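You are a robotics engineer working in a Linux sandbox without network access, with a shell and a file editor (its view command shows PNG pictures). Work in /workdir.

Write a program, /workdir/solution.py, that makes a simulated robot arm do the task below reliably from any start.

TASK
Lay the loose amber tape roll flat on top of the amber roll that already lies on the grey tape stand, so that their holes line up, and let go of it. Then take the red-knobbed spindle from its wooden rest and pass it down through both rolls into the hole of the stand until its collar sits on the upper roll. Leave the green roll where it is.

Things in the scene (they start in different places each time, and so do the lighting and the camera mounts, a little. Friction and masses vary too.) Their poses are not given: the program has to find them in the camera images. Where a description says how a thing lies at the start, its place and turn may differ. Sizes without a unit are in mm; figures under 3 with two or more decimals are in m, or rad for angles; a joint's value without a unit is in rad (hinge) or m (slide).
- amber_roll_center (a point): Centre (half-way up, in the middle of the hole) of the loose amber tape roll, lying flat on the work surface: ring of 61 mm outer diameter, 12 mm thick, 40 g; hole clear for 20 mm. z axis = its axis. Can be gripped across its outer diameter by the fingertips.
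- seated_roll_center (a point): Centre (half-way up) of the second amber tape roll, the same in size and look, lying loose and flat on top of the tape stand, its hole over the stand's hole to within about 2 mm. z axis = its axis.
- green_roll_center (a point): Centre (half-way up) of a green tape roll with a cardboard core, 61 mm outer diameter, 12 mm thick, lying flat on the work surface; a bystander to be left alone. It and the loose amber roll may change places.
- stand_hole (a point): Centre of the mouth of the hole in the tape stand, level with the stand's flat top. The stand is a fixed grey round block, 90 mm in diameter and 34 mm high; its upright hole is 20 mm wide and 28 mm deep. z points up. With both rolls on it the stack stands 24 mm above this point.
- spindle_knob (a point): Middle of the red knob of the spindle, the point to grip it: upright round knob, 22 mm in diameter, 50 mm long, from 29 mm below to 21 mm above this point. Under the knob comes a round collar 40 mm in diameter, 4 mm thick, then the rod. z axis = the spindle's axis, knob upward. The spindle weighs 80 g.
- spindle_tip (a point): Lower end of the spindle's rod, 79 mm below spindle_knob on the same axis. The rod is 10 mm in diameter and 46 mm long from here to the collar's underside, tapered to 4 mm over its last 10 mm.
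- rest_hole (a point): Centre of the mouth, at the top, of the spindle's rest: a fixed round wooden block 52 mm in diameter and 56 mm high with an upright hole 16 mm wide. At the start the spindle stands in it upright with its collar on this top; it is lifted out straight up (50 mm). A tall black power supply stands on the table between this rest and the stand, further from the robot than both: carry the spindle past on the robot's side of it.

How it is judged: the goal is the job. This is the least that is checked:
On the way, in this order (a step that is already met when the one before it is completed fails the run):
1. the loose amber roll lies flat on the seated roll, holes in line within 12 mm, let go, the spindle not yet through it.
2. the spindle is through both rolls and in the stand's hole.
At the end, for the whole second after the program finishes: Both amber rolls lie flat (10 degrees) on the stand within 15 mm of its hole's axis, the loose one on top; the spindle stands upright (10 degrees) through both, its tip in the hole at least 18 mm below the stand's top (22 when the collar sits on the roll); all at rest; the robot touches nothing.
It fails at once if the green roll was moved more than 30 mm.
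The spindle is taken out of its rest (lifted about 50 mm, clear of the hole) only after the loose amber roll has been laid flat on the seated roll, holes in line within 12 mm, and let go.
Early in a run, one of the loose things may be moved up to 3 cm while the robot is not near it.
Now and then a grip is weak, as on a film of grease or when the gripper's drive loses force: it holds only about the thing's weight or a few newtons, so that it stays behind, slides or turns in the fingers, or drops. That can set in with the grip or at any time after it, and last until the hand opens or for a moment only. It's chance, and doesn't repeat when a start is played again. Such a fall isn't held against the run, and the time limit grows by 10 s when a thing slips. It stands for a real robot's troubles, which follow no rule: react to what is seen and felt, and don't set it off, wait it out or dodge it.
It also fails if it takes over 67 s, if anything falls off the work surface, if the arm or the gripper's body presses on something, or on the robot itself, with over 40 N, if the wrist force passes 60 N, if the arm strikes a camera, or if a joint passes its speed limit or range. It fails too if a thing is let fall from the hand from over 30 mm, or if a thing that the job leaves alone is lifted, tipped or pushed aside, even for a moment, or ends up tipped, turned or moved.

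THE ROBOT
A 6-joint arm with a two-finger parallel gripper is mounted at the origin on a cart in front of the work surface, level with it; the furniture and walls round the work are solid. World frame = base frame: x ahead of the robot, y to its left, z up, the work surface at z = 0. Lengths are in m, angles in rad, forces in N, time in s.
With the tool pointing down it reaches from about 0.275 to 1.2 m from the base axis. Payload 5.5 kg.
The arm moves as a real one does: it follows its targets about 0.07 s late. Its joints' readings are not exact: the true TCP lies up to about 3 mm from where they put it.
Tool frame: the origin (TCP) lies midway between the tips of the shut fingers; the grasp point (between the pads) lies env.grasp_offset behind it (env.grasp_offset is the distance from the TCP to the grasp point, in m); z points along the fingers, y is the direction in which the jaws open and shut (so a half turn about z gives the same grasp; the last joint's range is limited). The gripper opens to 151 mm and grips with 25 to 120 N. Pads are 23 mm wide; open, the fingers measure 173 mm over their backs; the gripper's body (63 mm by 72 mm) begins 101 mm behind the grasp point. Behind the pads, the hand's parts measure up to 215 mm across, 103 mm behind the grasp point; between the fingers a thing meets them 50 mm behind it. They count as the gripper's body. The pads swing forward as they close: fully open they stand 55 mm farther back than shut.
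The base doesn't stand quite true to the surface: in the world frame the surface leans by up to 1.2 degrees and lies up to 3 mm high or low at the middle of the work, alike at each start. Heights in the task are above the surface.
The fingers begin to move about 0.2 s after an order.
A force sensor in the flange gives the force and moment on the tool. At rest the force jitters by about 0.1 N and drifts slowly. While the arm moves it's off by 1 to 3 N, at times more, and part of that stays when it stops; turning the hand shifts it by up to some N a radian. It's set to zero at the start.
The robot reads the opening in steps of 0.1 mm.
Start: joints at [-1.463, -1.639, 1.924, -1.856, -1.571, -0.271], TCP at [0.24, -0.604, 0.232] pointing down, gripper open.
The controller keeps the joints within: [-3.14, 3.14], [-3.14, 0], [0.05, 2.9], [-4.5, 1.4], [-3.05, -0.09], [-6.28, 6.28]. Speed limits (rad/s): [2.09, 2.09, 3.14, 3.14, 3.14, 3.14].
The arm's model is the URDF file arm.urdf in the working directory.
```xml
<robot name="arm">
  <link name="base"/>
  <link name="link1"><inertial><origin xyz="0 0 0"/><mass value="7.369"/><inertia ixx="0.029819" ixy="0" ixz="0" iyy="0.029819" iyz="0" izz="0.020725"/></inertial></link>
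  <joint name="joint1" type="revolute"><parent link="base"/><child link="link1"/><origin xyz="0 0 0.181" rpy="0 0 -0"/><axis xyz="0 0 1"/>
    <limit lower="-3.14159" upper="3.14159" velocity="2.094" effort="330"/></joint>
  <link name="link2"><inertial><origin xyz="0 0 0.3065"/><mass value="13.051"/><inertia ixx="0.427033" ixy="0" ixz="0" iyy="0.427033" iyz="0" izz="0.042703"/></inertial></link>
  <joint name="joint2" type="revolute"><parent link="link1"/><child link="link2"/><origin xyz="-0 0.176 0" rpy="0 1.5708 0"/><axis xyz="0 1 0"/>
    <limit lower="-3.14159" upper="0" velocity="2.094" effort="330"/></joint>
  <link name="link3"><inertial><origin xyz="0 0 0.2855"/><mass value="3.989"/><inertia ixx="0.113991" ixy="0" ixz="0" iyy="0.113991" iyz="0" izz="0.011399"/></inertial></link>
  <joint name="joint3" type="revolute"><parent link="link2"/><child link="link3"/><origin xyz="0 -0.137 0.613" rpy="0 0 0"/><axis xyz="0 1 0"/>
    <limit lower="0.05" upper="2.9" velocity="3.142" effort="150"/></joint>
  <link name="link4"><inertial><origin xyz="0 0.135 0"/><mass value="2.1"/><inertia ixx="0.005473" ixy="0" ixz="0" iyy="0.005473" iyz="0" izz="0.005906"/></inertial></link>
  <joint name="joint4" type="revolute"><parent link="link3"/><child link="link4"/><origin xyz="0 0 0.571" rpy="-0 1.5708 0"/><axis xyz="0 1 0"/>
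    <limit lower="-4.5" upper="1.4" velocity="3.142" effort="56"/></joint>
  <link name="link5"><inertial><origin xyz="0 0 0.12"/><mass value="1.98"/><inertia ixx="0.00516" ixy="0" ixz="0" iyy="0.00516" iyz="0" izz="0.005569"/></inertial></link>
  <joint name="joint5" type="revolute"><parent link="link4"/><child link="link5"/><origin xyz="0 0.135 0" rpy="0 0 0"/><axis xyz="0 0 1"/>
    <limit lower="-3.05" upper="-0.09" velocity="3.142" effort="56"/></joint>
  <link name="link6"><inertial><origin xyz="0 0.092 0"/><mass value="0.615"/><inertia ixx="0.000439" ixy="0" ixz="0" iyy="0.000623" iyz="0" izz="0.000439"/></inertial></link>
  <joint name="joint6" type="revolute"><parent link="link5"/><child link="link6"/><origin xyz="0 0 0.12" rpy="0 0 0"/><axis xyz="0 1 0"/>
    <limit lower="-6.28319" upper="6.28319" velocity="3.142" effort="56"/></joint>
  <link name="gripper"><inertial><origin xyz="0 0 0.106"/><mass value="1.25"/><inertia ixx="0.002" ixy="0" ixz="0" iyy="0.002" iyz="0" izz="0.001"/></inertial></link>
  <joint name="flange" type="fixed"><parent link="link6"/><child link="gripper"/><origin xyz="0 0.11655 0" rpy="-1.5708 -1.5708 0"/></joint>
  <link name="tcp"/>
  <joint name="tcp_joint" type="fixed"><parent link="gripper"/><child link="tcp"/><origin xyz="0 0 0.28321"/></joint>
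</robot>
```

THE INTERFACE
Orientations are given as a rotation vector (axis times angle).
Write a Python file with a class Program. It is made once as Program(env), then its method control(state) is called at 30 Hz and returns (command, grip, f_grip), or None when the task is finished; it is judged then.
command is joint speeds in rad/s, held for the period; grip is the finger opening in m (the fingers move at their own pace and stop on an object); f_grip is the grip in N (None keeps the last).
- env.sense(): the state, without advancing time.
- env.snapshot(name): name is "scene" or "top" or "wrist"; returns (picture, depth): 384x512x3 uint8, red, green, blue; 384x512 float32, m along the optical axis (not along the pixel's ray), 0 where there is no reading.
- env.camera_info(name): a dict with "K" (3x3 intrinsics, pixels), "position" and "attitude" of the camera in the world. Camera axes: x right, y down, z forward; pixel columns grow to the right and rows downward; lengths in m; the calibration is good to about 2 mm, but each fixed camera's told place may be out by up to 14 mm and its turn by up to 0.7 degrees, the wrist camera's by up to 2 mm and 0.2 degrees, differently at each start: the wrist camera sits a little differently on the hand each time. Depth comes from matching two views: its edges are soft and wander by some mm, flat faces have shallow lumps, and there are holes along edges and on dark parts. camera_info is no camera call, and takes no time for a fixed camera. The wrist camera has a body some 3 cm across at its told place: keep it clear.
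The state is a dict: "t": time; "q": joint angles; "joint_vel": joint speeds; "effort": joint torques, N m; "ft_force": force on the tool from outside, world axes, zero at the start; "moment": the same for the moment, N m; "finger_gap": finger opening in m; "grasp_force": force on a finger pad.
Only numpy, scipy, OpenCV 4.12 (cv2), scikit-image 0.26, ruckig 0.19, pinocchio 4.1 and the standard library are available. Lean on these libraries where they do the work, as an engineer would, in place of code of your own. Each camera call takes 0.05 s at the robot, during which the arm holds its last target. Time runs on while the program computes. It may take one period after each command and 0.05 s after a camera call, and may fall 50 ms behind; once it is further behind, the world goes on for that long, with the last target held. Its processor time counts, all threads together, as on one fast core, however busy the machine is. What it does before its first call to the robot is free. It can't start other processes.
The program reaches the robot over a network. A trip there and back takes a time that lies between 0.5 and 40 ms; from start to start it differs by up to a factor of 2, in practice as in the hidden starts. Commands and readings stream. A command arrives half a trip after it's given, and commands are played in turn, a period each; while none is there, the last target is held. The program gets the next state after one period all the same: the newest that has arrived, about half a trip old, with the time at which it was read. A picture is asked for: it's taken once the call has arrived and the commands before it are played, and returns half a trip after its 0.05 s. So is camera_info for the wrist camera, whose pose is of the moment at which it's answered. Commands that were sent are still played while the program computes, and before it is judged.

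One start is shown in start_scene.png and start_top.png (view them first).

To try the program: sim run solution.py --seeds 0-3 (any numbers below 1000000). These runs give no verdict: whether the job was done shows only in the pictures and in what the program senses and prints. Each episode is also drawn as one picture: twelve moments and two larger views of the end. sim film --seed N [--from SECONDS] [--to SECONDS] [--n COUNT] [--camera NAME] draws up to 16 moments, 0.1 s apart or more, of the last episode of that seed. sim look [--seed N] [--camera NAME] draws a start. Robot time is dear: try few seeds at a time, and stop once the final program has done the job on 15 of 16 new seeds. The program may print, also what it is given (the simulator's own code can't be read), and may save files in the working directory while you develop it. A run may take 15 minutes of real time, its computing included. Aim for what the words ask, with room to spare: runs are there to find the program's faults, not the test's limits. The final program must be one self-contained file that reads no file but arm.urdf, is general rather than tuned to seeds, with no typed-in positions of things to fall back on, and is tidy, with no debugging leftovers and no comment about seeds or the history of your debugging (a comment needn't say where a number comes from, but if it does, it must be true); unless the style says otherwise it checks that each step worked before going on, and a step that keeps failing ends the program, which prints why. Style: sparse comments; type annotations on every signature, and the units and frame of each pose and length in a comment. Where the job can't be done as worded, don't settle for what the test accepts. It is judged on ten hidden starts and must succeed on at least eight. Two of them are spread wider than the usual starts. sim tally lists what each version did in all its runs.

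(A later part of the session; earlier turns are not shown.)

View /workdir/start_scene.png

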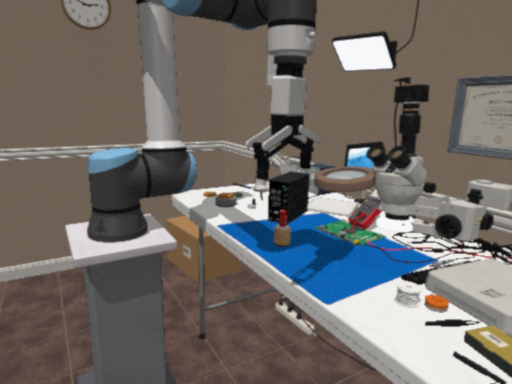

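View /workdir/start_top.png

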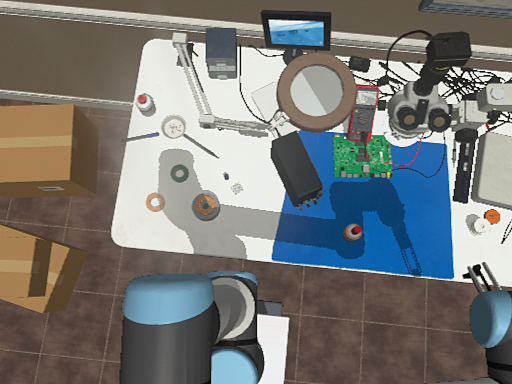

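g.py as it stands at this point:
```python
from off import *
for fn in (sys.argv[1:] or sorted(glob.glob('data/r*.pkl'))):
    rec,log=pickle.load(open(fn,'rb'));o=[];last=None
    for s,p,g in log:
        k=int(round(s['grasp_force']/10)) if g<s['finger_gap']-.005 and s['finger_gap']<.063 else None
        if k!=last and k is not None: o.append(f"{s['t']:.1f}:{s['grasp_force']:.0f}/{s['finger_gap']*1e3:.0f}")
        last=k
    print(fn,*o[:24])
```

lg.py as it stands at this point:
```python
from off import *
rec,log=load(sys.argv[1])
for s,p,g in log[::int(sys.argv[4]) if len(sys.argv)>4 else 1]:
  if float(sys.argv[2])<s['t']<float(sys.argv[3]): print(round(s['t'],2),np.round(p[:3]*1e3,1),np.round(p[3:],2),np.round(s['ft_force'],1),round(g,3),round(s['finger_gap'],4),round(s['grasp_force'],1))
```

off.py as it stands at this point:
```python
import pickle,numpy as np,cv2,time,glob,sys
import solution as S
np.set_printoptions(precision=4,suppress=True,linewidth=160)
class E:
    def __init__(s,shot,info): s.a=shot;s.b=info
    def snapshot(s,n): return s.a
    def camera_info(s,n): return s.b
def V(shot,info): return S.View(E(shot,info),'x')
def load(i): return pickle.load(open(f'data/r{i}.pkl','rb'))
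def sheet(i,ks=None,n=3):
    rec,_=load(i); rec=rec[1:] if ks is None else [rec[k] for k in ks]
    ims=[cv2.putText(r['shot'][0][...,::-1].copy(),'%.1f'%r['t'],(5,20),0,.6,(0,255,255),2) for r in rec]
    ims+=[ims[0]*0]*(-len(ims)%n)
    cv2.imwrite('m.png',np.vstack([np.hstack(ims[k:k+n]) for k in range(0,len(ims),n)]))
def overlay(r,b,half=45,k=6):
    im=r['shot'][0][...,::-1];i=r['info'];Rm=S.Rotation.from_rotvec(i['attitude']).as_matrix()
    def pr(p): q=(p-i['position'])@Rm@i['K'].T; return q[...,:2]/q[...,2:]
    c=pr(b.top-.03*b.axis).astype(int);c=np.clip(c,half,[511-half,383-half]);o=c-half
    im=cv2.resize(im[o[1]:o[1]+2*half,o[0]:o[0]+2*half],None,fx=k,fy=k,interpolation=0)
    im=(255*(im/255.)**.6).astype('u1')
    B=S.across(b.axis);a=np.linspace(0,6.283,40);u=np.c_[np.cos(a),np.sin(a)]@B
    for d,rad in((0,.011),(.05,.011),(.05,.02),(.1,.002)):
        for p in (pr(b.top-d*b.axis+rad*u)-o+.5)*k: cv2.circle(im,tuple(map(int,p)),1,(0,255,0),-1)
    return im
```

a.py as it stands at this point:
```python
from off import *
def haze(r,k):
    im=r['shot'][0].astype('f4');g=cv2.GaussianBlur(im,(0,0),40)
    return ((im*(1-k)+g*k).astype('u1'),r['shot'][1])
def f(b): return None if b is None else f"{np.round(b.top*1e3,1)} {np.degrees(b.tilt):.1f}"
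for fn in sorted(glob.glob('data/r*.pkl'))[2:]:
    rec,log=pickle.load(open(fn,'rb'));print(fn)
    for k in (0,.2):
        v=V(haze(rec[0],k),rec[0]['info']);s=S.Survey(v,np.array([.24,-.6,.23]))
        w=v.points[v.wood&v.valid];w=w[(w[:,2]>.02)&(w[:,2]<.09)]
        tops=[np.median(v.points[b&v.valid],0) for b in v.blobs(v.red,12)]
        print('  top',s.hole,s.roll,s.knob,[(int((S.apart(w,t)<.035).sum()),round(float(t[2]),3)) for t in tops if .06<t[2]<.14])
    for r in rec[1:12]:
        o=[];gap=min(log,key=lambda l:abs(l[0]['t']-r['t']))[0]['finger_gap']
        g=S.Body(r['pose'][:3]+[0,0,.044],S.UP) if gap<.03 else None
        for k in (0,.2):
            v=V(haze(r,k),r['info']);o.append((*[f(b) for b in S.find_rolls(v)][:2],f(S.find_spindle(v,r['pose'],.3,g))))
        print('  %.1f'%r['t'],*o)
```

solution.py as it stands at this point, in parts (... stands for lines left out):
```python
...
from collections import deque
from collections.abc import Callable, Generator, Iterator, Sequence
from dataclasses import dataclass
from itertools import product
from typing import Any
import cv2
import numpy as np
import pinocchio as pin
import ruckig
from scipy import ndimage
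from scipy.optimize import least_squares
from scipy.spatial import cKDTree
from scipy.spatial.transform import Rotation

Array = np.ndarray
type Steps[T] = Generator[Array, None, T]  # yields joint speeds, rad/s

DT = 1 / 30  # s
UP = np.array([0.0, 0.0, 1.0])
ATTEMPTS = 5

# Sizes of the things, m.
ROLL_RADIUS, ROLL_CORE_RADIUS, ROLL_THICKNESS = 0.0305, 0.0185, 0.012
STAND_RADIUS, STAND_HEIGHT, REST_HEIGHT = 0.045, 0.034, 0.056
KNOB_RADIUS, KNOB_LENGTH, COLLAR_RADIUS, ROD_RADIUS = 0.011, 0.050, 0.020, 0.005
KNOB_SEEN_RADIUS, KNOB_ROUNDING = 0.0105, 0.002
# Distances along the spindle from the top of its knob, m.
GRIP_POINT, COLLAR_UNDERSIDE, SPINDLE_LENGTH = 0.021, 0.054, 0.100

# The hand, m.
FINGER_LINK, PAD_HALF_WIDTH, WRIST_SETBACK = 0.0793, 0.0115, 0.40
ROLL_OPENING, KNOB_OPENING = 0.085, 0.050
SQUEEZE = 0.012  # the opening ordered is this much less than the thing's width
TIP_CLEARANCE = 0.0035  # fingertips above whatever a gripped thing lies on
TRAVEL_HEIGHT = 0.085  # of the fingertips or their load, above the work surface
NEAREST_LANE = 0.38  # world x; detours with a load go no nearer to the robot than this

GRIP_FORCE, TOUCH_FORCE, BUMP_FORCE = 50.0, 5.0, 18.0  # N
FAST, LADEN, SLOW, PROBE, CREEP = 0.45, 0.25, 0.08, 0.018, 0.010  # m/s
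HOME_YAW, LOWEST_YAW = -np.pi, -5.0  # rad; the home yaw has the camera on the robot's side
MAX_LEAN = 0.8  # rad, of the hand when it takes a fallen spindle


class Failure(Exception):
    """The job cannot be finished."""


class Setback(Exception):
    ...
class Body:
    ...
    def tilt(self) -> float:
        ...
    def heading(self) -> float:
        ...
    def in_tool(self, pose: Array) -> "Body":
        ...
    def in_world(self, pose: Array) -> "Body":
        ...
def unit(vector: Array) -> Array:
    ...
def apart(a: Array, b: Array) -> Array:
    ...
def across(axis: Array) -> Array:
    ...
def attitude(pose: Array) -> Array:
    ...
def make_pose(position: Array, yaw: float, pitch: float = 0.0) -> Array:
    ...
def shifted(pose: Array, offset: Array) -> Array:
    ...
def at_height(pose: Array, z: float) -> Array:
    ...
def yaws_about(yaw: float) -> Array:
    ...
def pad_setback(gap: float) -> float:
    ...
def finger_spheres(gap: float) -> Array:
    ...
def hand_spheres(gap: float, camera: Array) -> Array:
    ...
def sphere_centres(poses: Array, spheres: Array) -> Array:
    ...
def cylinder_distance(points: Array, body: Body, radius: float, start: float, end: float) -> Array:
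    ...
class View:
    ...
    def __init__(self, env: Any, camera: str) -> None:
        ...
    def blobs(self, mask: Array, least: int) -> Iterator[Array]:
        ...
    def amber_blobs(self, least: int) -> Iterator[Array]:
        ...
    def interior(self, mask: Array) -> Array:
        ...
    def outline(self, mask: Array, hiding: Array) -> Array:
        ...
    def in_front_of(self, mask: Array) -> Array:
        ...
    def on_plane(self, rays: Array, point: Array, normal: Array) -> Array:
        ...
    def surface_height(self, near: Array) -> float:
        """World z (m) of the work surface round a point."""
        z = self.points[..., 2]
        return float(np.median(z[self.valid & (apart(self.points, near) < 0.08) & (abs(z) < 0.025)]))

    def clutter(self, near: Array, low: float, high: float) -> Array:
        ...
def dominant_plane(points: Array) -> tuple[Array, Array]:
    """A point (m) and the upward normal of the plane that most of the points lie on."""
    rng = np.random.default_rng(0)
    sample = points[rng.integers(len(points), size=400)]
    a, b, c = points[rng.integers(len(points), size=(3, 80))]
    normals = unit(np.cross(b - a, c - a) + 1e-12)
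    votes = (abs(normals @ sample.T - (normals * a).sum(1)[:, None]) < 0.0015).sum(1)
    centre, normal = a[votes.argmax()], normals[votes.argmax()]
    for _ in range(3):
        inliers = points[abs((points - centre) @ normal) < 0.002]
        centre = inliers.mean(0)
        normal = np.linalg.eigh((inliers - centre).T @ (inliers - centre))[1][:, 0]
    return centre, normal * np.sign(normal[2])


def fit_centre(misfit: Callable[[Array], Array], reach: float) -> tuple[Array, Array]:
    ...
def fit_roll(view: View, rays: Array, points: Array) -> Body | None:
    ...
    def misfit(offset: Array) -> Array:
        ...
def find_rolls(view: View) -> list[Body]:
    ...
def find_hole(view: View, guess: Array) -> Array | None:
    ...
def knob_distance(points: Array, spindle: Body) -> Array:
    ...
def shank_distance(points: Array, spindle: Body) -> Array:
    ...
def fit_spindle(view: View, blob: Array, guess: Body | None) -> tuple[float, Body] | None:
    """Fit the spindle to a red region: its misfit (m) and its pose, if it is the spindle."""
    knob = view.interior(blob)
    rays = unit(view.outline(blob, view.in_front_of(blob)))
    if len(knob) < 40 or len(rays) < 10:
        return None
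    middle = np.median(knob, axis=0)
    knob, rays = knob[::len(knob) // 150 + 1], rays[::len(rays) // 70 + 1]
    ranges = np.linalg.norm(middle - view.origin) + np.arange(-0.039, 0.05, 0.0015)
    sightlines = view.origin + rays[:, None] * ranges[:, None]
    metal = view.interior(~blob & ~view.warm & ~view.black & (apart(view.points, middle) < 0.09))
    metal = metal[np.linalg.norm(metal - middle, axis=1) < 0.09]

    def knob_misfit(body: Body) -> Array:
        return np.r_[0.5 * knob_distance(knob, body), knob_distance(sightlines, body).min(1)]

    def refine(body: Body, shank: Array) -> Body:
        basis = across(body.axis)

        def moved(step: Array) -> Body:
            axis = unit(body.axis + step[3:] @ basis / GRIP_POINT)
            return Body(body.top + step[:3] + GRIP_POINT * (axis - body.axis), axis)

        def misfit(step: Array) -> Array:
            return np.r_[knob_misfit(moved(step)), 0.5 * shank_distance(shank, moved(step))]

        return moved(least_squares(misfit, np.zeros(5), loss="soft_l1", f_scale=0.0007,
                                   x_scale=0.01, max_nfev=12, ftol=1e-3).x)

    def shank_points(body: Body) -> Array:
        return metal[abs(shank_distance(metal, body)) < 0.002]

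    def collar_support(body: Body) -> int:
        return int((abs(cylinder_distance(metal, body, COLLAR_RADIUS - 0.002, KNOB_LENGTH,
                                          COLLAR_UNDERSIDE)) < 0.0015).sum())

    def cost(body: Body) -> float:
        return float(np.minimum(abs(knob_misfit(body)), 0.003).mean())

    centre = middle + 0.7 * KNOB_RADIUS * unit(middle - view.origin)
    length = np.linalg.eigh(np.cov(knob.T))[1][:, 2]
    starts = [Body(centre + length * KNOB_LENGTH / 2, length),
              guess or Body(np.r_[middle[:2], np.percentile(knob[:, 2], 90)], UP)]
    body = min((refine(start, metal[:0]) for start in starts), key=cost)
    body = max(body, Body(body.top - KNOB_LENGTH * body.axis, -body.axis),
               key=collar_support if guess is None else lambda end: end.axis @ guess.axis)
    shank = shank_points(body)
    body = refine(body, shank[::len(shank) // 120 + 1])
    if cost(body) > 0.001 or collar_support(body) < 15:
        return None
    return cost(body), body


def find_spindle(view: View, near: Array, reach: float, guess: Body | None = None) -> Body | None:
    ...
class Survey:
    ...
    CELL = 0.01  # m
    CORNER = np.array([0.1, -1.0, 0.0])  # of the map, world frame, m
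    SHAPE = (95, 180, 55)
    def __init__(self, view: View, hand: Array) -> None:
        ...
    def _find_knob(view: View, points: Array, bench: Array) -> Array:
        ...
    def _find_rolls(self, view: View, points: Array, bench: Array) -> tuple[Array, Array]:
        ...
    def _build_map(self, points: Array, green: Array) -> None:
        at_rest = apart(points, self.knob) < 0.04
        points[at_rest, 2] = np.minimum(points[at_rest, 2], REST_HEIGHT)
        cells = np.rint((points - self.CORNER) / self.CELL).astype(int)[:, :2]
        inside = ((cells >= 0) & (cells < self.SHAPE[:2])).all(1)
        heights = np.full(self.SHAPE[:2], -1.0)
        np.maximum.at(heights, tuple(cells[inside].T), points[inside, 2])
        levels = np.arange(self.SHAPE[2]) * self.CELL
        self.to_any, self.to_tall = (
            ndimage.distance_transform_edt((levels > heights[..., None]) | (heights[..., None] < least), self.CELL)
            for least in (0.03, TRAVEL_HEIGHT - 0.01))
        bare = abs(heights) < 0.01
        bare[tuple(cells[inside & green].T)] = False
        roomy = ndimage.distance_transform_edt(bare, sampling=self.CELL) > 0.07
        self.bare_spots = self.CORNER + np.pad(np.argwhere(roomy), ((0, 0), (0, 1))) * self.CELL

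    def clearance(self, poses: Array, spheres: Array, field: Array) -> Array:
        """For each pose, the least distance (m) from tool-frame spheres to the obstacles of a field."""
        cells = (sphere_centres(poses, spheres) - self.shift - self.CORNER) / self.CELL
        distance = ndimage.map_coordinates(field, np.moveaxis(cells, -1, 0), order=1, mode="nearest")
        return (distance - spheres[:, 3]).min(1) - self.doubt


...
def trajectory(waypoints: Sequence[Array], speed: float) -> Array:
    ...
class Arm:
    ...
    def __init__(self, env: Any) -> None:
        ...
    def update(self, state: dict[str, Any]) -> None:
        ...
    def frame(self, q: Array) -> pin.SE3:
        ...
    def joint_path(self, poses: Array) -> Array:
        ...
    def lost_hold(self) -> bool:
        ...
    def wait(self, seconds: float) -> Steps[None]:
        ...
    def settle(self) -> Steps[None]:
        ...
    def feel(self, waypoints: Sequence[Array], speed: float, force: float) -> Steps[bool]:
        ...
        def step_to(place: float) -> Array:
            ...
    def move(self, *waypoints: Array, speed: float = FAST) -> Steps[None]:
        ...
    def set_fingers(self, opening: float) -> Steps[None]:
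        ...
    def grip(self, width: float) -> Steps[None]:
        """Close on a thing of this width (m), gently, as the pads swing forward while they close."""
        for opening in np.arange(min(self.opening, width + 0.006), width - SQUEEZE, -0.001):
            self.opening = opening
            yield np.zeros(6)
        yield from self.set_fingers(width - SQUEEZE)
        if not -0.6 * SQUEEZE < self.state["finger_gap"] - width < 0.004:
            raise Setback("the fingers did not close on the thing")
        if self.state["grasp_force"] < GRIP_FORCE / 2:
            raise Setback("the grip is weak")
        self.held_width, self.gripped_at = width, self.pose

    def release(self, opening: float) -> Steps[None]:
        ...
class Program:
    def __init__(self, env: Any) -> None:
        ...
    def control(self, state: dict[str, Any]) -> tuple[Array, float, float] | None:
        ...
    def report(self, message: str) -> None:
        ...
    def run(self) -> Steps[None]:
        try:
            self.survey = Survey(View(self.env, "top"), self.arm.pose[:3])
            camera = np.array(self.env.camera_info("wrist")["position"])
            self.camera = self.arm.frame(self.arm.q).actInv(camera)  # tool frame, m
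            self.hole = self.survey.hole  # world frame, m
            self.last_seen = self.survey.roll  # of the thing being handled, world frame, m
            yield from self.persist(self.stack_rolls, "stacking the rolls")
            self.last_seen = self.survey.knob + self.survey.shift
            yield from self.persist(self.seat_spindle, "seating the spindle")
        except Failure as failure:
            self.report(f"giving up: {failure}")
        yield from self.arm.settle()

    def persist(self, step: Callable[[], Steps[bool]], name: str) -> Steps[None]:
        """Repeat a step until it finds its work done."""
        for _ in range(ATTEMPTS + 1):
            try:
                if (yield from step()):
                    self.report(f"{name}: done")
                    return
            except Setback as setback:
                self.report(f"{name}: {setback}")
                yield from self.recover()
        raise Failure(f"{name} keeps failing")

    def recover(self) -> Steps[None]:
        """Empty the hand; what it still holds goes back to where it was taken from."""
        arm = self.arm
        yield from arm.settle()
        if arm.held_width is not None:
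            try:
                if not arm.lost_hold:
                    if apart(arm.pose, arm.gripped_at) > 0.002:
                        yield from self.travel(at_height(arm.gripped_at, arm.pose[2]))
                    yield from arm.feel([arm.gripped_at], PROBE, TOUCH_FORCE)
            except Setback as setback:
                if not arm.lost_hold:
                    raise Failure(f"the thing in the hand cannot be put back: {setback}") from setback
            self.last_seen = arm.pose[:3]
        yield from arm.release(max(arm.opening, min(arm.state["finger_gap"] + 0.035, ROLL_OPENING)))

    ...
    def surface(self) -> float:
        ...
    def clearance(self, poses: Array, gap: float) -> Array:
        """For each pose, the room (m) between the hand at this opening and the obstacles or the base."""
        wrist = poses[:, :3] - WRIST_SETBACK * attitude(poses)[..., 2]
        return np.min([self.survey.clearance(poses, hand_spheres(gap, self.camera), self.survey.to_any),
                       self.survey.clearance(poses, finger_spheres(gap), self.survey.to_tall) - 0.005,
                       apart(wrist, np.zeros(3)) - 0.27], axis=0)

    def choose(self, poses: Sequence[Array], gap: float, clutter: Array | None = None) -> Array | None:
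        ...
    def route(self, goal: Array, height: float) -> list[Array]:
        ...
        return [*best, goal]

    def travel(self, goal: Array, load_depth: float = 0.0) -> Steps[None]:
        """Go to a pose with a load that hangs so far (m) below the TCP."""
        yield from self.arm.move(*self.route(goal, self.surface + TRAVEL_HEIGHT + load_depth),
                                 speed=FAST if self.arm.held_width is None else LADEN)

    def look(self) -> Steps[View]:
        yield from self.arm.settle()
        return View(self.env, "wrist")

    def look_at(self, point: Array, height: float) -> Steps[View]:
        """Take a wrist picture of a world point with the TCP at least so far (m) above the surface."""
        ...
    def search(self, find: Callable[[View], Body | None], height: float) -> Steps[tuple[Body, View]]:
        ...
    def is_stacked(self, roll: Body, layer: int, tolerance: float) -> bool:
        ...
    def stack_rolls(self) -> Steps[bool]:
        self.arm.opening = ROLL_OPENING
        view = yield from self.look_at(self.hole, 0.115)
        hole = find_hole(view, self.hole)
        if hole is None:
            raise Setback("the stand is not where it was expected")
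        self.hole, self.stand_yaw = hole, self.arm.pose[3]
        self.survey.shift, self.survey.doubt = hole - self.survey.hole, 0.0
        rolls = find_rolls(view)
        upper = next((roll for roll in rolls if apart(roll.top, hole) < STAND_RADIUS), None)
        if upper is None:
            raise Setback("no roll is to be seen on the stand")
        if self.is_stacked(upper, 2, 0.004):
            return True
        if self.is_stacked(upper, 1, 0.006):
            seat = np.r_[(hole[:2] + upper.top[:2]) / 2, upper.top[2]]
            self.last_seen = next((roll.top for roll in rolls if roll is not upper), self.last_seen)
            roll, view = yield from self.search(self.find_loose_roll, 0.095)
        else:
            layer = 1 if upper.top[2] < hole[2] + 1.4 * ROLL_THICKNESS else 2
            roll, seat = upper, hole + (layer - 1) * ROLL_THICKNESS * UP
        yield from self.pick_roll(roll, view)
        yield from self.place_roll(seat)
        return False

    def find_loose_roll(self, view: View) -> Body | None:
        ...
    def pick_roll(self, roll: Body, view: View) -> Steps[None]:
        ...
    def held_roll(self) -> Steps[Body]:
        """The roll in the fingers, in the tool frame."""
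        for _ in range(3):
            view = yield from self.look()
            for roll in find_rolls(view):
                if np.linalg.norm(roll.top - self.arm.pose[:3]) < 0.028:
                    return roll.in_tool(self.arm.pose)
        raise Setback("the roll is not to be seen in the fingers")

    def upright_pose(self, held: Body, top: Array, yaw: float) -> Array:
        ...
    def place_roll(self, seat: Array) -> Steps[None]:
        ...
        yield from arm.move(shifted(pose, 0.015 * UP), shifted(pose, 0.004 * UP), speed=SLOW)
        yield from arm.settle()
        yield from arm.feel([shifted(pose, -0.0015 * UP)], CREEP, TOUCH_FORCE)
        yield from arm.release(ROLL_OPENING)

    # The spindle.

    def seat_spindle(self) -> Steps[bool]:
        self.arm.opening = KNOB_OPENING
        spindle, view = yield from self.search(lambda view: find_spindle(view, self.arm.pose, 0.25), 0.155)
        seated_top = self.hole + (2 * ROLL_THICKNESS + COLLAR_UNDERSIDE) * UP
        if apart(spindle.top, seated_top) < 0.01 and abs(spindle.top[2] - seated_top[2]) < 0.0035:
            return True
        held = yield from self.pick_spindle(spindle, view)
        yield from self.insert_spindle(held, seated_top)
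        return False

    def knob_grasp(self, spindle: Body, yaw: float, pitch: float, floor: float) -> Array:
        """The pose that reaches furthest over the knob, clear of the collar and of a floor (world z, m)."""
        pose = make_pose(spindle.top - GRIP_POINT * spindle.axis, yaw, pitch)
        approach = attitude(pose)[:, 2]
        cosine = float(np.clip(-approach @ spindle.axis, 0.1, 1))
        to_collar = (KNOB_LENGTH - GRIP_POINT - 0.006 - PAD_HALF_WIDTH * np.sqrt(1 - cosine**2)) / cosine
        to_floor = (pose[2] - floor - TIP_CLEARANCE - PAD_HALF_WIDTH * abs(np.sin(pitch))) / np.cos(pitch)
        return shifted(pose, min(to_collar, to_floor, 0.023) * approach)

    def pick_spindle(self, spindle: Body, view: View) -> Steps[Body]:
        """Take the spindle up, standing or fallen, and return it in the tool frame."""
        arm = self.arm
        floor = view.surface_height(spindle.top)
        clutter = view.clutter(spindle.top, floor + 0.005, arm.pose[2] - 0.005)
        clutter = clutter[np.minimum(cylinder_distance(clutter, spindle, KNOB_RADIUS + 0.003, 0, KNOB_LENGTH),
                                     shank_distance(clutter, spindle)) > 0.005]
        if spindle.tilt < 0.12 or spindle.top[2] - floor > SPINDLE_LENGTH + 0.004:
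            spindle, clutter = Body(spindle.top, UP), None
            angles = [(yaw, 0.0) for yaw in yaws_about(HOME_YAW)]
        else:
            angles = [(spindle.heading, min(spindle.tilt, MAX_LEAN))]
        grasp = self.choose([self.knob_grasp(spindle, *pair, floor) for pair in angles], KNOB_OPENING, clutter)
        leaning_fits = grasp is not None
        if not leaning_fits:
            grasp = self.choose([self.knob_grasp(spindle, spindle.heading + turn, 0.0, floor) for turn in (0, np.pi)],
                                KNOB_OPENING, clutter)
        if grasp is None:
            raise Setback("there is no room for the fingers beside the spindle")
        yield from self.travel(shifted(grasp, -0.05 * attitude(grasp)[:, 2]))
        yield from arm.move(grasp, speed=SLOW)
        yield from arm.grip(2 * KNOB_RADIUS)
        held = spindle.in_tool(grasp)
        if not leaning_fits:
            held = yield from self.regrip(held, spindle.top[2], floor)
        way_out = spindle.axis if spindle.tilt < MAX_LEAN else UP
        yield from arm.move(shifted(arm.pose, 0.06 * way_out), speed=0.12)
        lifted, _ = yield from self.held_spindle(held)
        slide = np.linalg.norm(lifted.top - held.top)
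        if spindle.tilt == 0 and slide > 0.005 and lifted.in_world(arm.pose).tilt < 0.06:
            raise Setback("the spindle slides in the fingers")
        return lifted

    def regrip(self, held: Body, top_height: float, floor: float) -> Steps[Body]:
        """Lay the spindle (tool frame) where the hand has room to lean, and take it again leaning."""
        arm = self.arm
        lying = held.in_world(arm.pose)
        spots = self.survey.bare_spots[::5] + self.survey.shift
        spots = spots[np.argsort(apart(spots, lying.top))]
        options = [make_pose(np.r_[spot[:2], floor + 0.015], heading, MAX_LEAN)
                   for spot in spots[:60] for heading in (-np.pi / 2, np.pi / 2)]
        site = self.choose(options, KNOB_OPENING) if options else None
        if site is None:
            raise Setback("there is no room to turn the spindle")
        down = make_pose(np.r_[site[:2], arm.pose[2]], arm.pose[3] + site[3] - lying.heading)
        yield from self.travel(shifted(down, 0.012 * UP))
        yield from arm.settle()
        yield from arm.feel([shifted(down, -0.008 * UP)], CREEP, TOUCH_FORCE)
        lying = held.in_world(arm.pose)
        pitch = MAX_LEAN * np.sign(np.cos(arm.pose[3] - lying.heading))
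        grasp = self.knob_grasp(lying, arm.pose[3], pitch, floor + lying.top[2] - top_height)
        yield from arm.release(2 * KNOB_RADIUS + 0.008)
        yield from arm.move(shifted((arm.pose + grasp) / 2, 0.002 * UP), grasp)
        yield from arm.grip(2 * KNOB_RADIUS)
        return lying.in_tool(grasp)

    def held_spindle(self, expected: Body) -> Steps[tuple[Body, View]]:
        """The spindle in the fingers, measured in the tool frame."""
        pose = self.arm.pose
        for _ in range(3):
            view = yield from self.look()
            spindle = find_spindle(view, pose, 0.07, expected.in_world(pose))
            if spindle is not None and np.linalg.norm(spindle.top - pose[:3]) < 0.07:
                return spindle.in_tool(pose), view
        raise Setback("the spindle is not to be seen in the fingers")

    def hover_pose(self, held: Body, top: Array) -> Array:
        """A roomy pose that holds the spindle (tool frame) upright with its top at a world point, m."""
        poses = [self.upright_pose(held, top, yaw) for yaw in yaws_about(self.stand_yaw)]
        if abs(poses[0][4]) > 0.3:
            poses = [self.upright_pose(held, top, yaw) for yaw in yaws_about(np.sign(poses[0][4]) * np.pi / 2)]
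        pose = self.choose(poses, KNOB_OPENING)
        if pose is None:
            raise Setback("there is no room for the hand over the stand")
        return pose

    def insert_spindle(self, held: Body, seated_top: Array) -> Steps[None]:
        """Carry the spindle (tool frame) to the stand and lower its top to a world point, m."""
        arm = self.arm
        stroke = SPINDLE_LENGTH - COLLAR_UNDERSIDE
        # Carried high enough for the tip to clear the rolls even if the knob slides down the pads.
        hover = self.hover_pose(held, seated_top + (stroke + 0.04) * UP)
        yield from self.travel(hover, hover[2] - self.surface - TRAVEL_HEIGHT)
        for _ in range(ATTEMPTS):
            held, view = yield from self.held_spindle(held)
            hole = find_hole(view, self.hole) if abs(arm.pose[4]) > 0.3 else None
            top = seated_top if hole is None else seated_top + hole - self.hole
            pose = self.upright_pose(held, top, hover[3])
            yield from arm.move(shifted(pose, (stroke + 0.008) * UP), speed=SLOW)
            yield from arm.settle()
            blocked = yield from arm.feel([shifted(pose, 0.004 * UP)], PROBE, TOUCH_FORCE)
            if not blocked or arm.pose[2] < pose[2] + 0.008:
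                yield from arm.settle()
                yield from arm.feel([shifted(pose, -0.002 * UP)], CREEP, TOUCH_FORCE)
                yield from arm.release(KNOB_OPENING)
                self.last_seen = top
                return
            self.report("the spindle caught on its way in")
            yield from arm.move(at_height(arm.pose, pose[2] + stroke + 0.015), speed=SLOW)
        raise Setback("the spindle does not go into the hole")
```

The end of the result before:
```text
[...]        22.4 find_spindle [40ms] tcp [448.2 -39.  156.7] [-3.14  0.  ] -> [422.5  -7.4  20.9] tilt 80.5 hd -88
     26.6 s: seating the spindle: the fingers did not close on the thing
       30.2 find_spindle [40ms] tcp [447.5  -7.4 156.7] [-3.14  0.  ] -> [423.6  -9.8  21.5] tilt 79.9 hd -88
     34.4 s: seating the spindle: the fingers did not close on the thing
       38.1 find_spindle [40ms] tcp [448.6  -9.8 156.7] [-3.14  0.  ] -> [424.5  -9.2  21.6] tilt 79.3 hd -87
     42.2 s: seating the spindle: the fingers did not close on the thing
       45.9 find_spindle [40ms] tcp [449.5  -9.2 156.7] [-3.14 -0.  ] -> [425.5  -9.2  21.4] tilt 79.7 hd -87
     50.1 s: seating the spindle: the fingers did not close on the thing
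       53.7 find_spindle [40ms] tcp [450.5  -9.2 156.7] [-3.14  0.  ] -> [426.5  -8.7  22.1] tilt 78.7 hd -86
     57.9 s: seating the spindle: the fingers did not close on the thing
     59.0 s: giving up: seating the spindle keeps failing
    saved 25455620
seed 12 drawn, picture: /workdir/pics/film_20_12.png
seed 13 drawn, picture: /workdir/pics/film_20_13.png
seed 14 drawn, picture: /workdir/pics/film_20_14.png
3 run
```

```bash
cd /workdir; python g.py data/r25455541.pkl; python lg.py 25455541 6.3 7.6 2; python lg.py 25455541 23.7 24.8 2; python -c "
from off import *
ims=[];o=[]
for i,t in ((25455541,34.0),(25455620,22.4),(25455620,30.2)):
    rec,_=load(i);r=min(rec,key=lambda r:abs(r['t']-t));ims.append(r['shot'][0][...,::-1]);b=S.find_spindle(V(r['shot'],r['info']),r['pose'],.25);o.append(overlay(r,b,64,4))
cv2.imwrite('m.png',np.vstack([np.hstack(ims),np.hstack(o)]))"
```

View /workdir/m.png

```text
data/r25455541.pkl 6.7:0/62 6.8:9/59 6.9:21/59 6.9:34/58 6.9:47/57 7.1:43/58 7.1:12/59 7.2:4/60 13.4:0/62 13.5:9/59 13.5:21/59 13.6:34/58 13.6:47/57 19.7:0/61 23.6:0/50 24.0:11/21 24.1:24/21 24.1:38/20 24.1:49/20 24.3:20/21 24.4:9/22 25.0:0/57 27.8:0/50 28.2:11/21
6.37 [473.2 273.4  -0.3] [-3.67  0.  ] [5.3 0.9 0.1] 0.066 0.085 0.0
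6.43 [473.2 273.4  -0.3] [-3.67  0.  ] [5.5 1.3 0.8] 0.064 0.085 0.0
6.5 [473.2 273.4  -0.3] [-3.67  0.  ] [5.2 1.2 0.6] 0.062 0.085 0.0
6.57 [473.2 273.4  -0.3] [-3.67  0.  ] [5.7 1.  0.2] 0.06 0.0824 0.0
6.63 [473.2 273.4  -0.3] [-3.67  0.  ] [5.5 1.2 0.3] 0.058 0.072 0.0
6.7 [473.2 273.4  -0.3] [-3.67  0.  ] [5.5 1.  0.4] 0.056 0.0634 0.0
6.77 [473.2 273.4  -0.3] [-3.67  0.  ] [5.4 1.2 0.7] 0.054 0.0612 0.0
6.83 [473.2 273.4  -0.3] [-3.67  0.  ] [4.  0.6 7.9] 0.052 0.0594 9.1
6.9 [473.2 273.4  -0.3] [-3.67  0.  ] [ 3.4  0.6 10.5] 0.05 0.058 33.7
6.97 [473.2 273.4  -0.3] [-3.67  0.  ] [ 3.1  0.5 12.2] 0.049 0.0572 50.6
7.03 [473.2 273.4  -0.3] [-3.67  0.  ] [7.1 1.4 2.6] 0.049 0.0571 53.6
7.1 [473.2 273.4  -0.3] [-3.67  0.  ] [6.2 1.1 0.7] 0.049 0.0576 43.5
7.17 [473.2 273.4  -0.3] [-3.67  0.  ] [5.3 1.1 0.1] 0.049 0.0597 4.1
7.23 [473.2 273.4  -0.3] [-3.67  0.  ] [5.8 1.  0.3] 0.049 0.0599 2.0
7.3 [473.2 273.4  -0.3] [-3.67  0.  ] [5.6 1.  0.6] 0.049 0.0599 2.0
7.37 [473.2 273.4  -0.3] [-3.67  0.  ] [5.6 1.  0.3] 0.085 0.0599 1.9
7.43 [473.2 273.4  -0.3] [-3.67  0.  ] [5.2 1.  0.3] 0.085 0.0599 1.9
7.5 [473.2 273.4  -0.3] [-3.67  0.  ] [5.7 0.9 0.6] 0.085 0.0599 1.9
7.57 [473.2 273.4  -0.3] [-3.67  0.  ] [5.4 0.9 0.4] 0.085 0.0624 0.0
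23.72 [ 450.  -379.5   73.4] [-3.14  0.  ] [4.4 1.6 0.5] 0.023 0.05 0.0
23.78 [ 450.  -379.5   73.4] [-3.14  0.  ] [4.2 1.5 0.1] 0.021 0.0474 0.0
23.85 [ 450.  -379.5   73.4] [-3.14  0.  ] [4.1 1.5 0.3] 0.019 0.0371 0.0
23.92 [ 450.  -379.5   73.4] [-3.14  0.  ] [4.1 1.7 0.4] 0.017 0.0264 0.0
23.98 [ 450.  -379.5   73.4] [-3.14  0.  ] [3.9 0.7 0.5] 0.015 0.0222 0.2
24.05 [ 450.  -379.5   73.4] [-3.14  0.  ] [3.9 2.4 4.4] 0.013 0.0208 24.3
24.12 [ 450.  -379.5   73.4] [-3.14  0.  ] [3.5 2.6 5.1] 0.011 0.0198 49.3
24.18 [ 450.  -379.5   73.4] [-3.14  0.  ] [3.7 2.7 5.8] 0.01 0.0198 49.3
24.25 [ 450.  -379.5   73.4] [-3.14  0.  ] [4.2 1.5 3.9] 0.01 0.0198 49.6
24.32 [ 450.  -379.5   73.4] [-3.14  0.  ] [ 4.2  1.5 -0.2] 0.01 0.021 20.1
24.38 [ 450.  -379.5   73.4] [-3.14  0.  ] [4.1 1.3 0.6] 0.01 0.0216 6.1
24.45 [ 450.  -379.5   73.4] [-3.14  0.  ] [4.  1.2 0.7] 0.01 0.0216 5.4
24.52 [ 450.  -379.5   73.4] [-3.14  0.  ] [4.2 1.2 0.7] 0.01 0.0217 5.4
24.58 [ 450.  -379.5   73.4] [-3.14  0.  ] [4.2 1.1 0.7] 0.057 0.0217 5.4
24.65 [ 450.  -379.5   73.4] [-3.14  0.  ] [4.2 1.3 0.7] 0.057 0.0217 5.4
24.72 [ 450.  -379.5   73.4] [-3.14  0.  ] [4.4 1.2 0.4] 0.057 0.0217 5.4
24.78 [ 450.  -379.5   73.4] [-3.14  0.  ] [ 3.8  1.8 -0. ] 0.057 0.0242 0.0
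```

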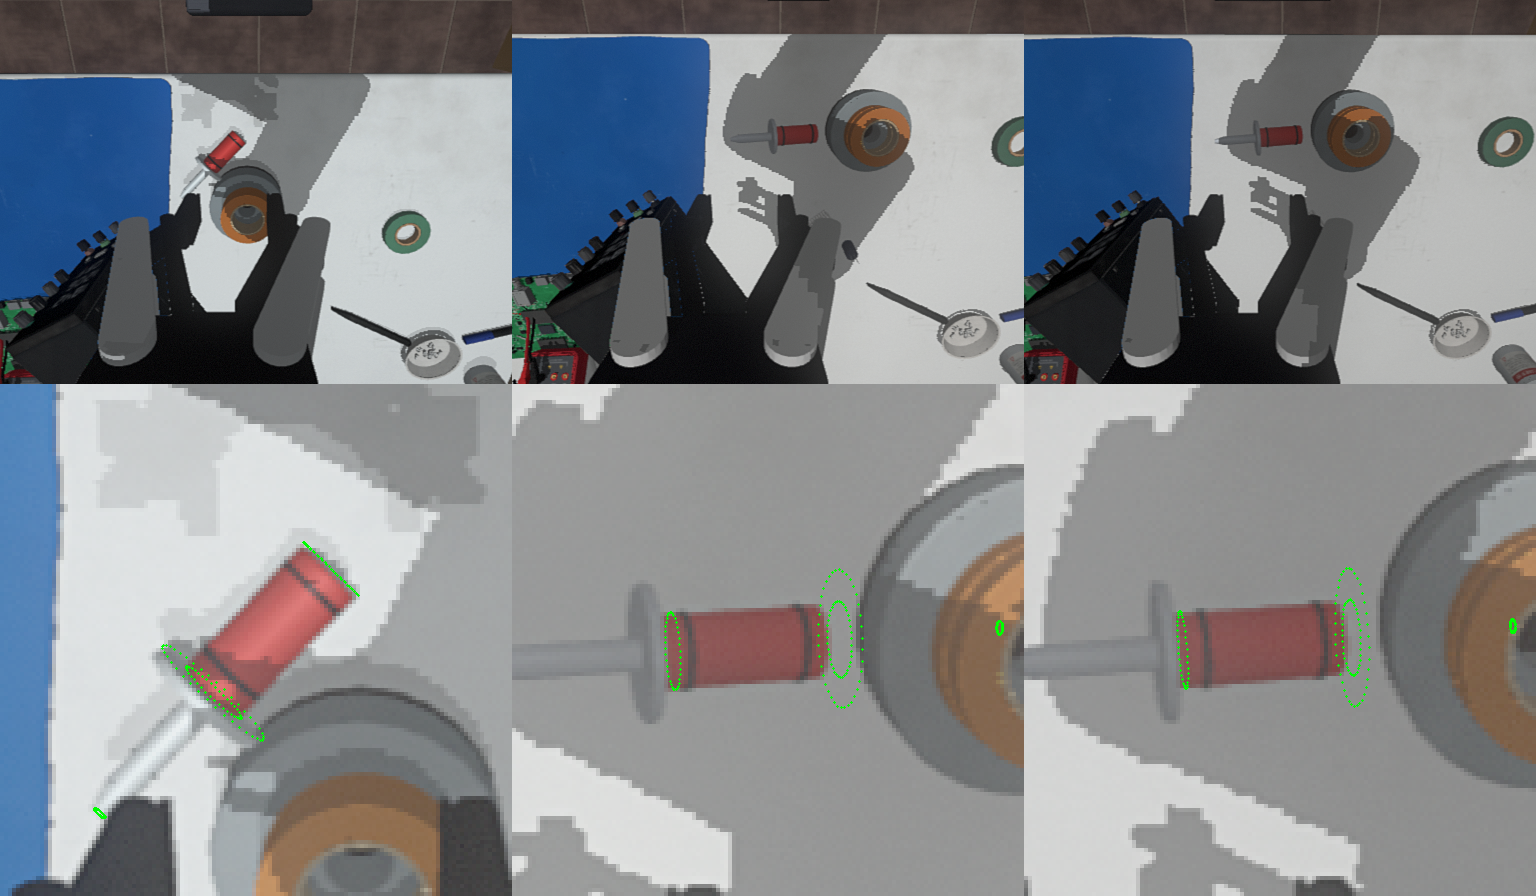

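```bash
cd /workdir; python - <<'E'
s=open('solution.py').read()
def rep(a,b,n=1):
    global s
    assert s.count(a)==n,(a,s.count(a)); s=s.replace(a,b)
a=s.index("    def collar_support(");b=s.index("    def cost(")
s=s[:a]+s[b:]
rep('''    body = max(body, Body(body.top - KNOB_LENGTH * body.axis, -body.axis),
               key=collar_support if guess is None else lambda end: end.axis @ guess.axis)
''','''    body = max(body, Body(body.top - KNOB_LENGTH * body.axis, -body.axis),
               key=lambda end: len(shank_points(end)) if guess is None else end.axis @ guess.axis)
''')
rep("collar_support(body) < 15","len(shank) < 30")
rep("    metal = metal[np.linalg.norm(metal - middle, axis=1) < 0.09]\n","    metal = metal[(np.linalg.norm(metal - middle, axis=1) < 0.09) & (metal[:, 2] > view.surface_height(middle) + 0.008)]\n")
rep('''        return float(np.median(z[self.valid & (apart(self.points, near) < 0.08) & (abs(z) < 0.025)]))''','''        heights = z[self.valid & (apart(self.points, near) < 0.08) & (abs(z) < 0.025)]
        return float(np.median(heights)) if len(heights) else 0.0''')
rep("ATTEMPTS = 5","ATTEMPTS = 8")
rep("for _ in range(ATTEMPTS + 1):","for _ in range(ATTEMPTS):")
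rep("        for _ in range(ATTEMPTS):\n            held, view","        for _ in range(3):\n            held, view")
rep("ROLL_OPENING, KNOB_OPENING = 0.085, 0.050","ROLL_OPENING, KNOB_OPENING, NARROW_OPENING = 0.085, 0.050, 0.031")
rep("GRIP_POINT, COLLAR_UNDERSIDE, SPINDLE_LENGTH = 0.021, 0.054, 0.100","GRIP_POINT, COLLAR_UNDERSIDE, ROD_POINT, SPINDLE_LENGTH = 0.021, 0.054, 0.076, 0.100\nLYING_TILT = 1.75  # rad, of the spindle resting on its collar and the end of its knob")
rep("MAX_LEAN = 0.8  # rad, of the hand when it takes a fallen spindle","MAX_LEAN, MAX_INSERT_LEAN = 0.8, 1.1  # rad, of the hand as it takes a fallen thing and as it seats the spindle")
rep("FINGER_LINK, PAD_HALF_WIDTH, WRIST_SETBACK = 0.0793, 0.0115, 0.40\n","FINGER_LINK, PAD_HALF_WIDTH, WRIST_SETBACK = 0.0793, 0.0115, 0.40\nSHOULDER, SHOULDER_KEEP_OUT = np.array([0.0, 0.0, 0.181]), 0.38  # world frame; radius for the wrist\n")
rep("apart(wrist, np.zeros(3)) - 0.27]","np.linalg.norm(wrist - SHOULDER, axis=1) - SHOULDER_KEEP_OUT]")
rep("self.survey.to_tall) - 0.005,","self.survey.to_tall),")
rep(".min(1) - self.doubt",".min(1) - self.CELL / 2 - self.doubt")
rep('''        bare = abs(heights) < 0.01
        bare[tuple(cells[inside & green].T)] = False
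''','''        spared = np.zeros(heights.shape, bool)
        spared[tuple(cells[inside & green].T)] = True
        bare = (abs(heights) < 0.01) & ~ndimage.binary_dilation(spared, iterations=3)
''')
rep('''        for opening in np.arange(min(self.opening, width + 0.006), width - SQUEEZE, -0.001):''','''        squeezed = max(width - SQUEEZE, 0.0)
        for opening in np.arange(min(self.opening, width + 0.006), squeezed, -0.001):''')
rep("set_fingers(width - SQUEEZE)","set_fingers(squeezed)")
rep("            self.last_seen = self.survey.knob + self.survey.shift\n","            self.last_seen = self.survey.knob + self.survey.shift\n            self.stack_trusted = True\n")
rep("            self.last_seen = arm.pose[:3]\n        yield from arm.release(max(arm.opening, min(arm.state[\"finger_gap\"] + 0.035, ROLL_OPENING)))",
    "            self.last_seen, self.stack_trusted = arm.pose[:3], False\n        yield from arm.release(max(arm.opening, min(arm.state[\"finger_gap\"] + 0.012, ROLL_OPENING)))")
a=s.index("    def seat_spindle(");b=s.index("    def held_spindle(")
s=s[:a]+'''    def seat_spindle(self) -> Steps[bool]:
        yield from self.back_off(KNOB_OPENING)
        spindle, view = yield from self.search(lambda view: find_spindle(view, self.arm.pose, 0.25), 0.155)
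        seated_top = self.hole + (2 * ROLL_THICKNESS + COLLAR_UNDERSIDE) * UP
        if apart(spindle.top, seated_top) < 0.01 and abs(spindle.top[2] - seated_top[2]) < 0.0035:
            return True
        if not self.stack_trusted and spindle.top[2] < self.hole[2] + 0.02:
            # The falling spindle may have knocked the rolls.
            self.last_seen = self.hole
            yield from self.persist(self.stack_rolls, "checking the rolls")
            self.last_seen, self.stack_trusted = spindle.top, True
            return False
        held = yield from self.pick_spindle(spindle, view)
        if self.arm.held_width < 2 * KNOB_RADIUS or -held.axis[2] < np.cos(MAX_INSERT_LEAN):
            yield from self.lay_out_spindle(held)
        else:
            yield from self.insert_spindle(held, seated_top)
        return False

    @staticmethod
    def spindle_grasp(spindle: Body, along: float, yaw: float, pitch: float, floor: float) -> Array:
        """A deep grasp so far (m) from the knob's end, clear of the collar and of a floor (world z, m)."""
        pose = make_pose(spindle.top - along * spindle.axis, yaw, pitch)
        approach = attitude(pose)[:, 2]
        cosine = float(np.clip(-approach @ spindle.axis, 0.1, 1))
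        to_collar = (abs(KNOB_LENGTH - along) - 0.006 - PAD_HALF_WIDTH * np.sqrt(1 - cosine**2)) / cosine
        to_floor = (pose[2] - floor - TIP_CLEARANCE - PAD_HALF_WIDTH * abs(np.sin(pitch))) / np.cos(pitch)
        return shifted(pose, min(to_collar, to_floor, 0.008 + 0.015 * cosine) * approach)

    def plan_fallen_grasp(self, spindle: Body, view: View, floor: float) -> tuple[Array, float]:
        """A grasp pose and the width (m) gripped: leaning over the knob if there is room, else from above."""
        clutter = view.clutter(spindle.top, floor + 0.005, self.arm.pose[2] - 0.005)
        clutter = clutter[np.minimum(knob_distance(clutter, spindle), shank_distance(clutter, spindle)) > 0.005]
        clutter = clutter[(apart(clutter, spindle.top) > 0.1) | (np.linalg.norm(
            np.cross(clutter - spindle.top, spindle.axis * [1, 1, 0])[:, 2:], axis=1) > KNOB_RADIUS + 0.003)]
        on_knob = (GRIP_POINT, GRIP_POINT / 2)
        for pitch, alongs, radius in ((min(spindle.tilt, MAX_LEAN), on_knob, KNOB_RADIUS),
                                      (0.0, on_knob, KNOB_RADIUS), (0.0, (ROD_POINT,), ROD_RADIUS)):
            poses = [self.spindle_grasp(spindle, along, spindle.heading, pitch, floor) for along in alongs]
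            grasp = self.choose(poses, NARROW_OPENING + 2 * (radius - KNOB_RADIUS), clutter)
            if grasp is not None:
                return grasp, 2 * radius
        raise Setback("there is no room for the fingers beside the spindle")

    def pick_spindle(self, spindle: Body, view: View) -> Steps[Body]:
        """Take the spindle up, standing or fallen, and return it in the tool frame."""
        arm = self.arm
        floor = view.surface_height(spindle.top)
        standing = spindle.tilt < 0.12 or spindle.top[2] - floor > SPINDLE_LENGTH + 0.004
        if standing:
            spindle, width = Body(spindle.top, UP), 2 * KNOB_RADIUS
            grasp = self.choose([self.spindle_grasp(spindle, GRIP_POINT, yaw, 0.0, floor)
                                 for yaw in yaws_about(HOME_YAW)], KNOB_OPENING)
            if grasp is None:
                raise Setback("there is no room for the hand over the spindle")
        else:
            grasp, width = self.plan_fallen_grasp(spindle, view, floor)
            arm.opening = NARROW_OPENING + width - 2 * KNOB_RADIUS
        way_out = spindle.axis if spindle.tilt < MAX_LEAN else UP
        yield from self.travel(shifted(grasp, 0.05 * way_out))
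        yield from arm.move(grasp, speed=SLOW)
        yield from arm.grip(width)
        yield from arm.move(shifted(grasp, 0.06 * way_out), speed=0.12)
        gripped = spindle.in_tool(grasp)
        if width < 2 * KNOB_RADIUS:
            return gripped
        held, _ = yield from self.held_spindle(gripped)
        if standing and np.linalg.norm(held.top - gripped.top) > 0.005 and held.in_world(arm.pose).tilt < 0.06:
            raise Setback("the spindle slides in the fingers")
        return held

    def lay_out_spindle(self, held: Body) -> Steps[None]:
        """Lay the spindle (tool frame) down where the hand has room to lean over its knob."""
        arm = self.arm
        spots = self.survey.bare_spots + self.survey.shift
        spots = spots[np.argsort(apart(spots, arm.pose))][::3]
        headings = sorted((-np.pi / 2, -3 * np.pi / 2), key=lambda heading: abs(heading - arm.pose[3]))
        sites = [make_pose(np.r_[spot[0], spot[1] + 0.03 * np.sin(heading), self.surface + 0.012], heading, MAX_LEAN)
                 for spot in spots for heading in headings]
        site = self.choose(sites, KNOB_OPENING) if sites else None
        if site is None:
            raise Setback("there is no room to lay the spindle out")
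        down = make_pose(np.zeros(3), site[3], LYING_TILT - np.arctan2(held.axis[0], -held.axis[2]))
        lying = held.in_world(down)
        down = shifted(down, site[:3] - lying.top + GRIP_POINT * lying.axis)
        down = at_height(down, max(down[2], self.surface + PAD_HALF_WIDTH * abs(np.sin(down[4]))))
        yield from self.travel(shifted(down, 0.014 * UP), COLLAR_RADIUS)
        yield from arm.settle()
        yield from arm.feel([shifted(down, -0.01 * UP)], PROBE, TOUCH_FORCE)
        self.last_seen = held.in_world(arm.pose).top
        yield from arm.release(arm.held_width + 0.012)

'''+s[b:]
rep('''    def look(self)''','''    def back_off(self, opening: float) -> Steps[None]:
        """Rise clear of low things before taking up another opening, m."""
        if abs(opening - self.arm.opening) > 0.001 and self.arm.pose[2] < self.surface + 0.06:
            yield from self.arm.move(at_height(self.arm.pose, self.surface + TRAVEL_HEIGHT))
        self.arm.opening = opening

    def look(self)''')
rep("        self.arm.opening = ROLL_OPENING\n        view =","        yield from self.back_off(ROLL_OPENING)\n        view =")
rep('''        clutter = clutter[(apart(clutter, spindle.top) > 0.1) | (np.linalg.norm(
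            np.cross(clutter - spindle.top, spindle.axis * [1, 1, 0])[:, 2:], axis=1) > KNOB_RADIUS + 0.003)]
''','''        # Soft depth edges hang a skirt of false points under the spindle.
        sideways = (clutter - spindle.top) @ unit(np.cross(UP, spindle.axis))
        below = clutter[:, 2] < spindle.top[2] + 0.01
        clutter = clutter[~below | (abs(sideways) > KNOB_RADIUS + 0.004)]
''')
open('solution.py','w').write(s)
E
cat > a.py <<'E'
from off import *
for i,t in ((25455541,33.0),(25455541,34.0),(25455541,36.5),(25455620,22.4),(25455620,30.2),(25455620,45.9)):
    rec,log=load(i);r=min(rec,key=lambda r:abs(r['t']-t));v=V(r['shot'],r['info']);b=S.find_spindle(v,r['pose'],.25)
    class En:
        def sense(s): return log[0][0]
    p=S.Program(En());p.survey=S.Survey(V(rec[0]['shot'],rec[0]['info']),np.array([.24,-.6,.23]));p.camera=np.array([.098,.017,-.223]);p.hole=S.find_hole(V(rec[1]['shot'],rec[1]['info']),p.survey.hole)
    p.survey.shift=p.hole-p.survey.hole;p.survey.doubt=0;p.arm.pose=r['pose']
    print(b,len(p.survey.bare_spots))
    try: print('   ',p.plan_fallen_grasp(b,v,v.surface_height(b.top)))
    except S.Setback as e: print(e)
E
python a.py
```

```text
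Body(top=array([ 0.381 , -0.0058,  0.0154]), axis=array([-0.701 ,  0.6929, -0.1687])) 4
    (array([ 0.3884, -0.0131,  0.0081, -3.9212,  0.    ]), 0.022)
Body(top=array([ 0.3812, -0.0058,  0.0149]), axis=array([-0.6975,  0.6954, -0.1728])) 4
    (array([ 0.3885, -0.0131,  0.0077, -3.9254,  0.    ]), 0.022)
Body(top=array([ 0.3812, -0.0061,  0.0152]), axis=array([-0.698 ,  0.697 , -0.1642])) 4
    (array([ 0.3886, -0.0134,  0.0077, -3.9263,  0.    ]), 0.022)
Body(top=array([0.4206, 0.0427, 0.0123]), axis=array([-0.0345,  0.9847, -0.1707])) 86
    (array([ 0.4214,  0.0221,  0.0064, -4.6774,  0.    ]), 0.022)
Body(top=array([0.4215, 0.0404, 0.0128]), axis=array([-0.0446,  0.9845, -0.1696])) 86
    (array([ 0.4224,  0.0197,  0.0069, -4.6671,  0.    ]), 0.022)
Body(top=array([0.4225, 0.041 , 0.0124]), axis=array([-0.0613,  0.982 , -0.1787])) 86
    (array([ 0.4238,  0.0204,  0.0066, -4.65  ,  0.    ]), 0.022)
```

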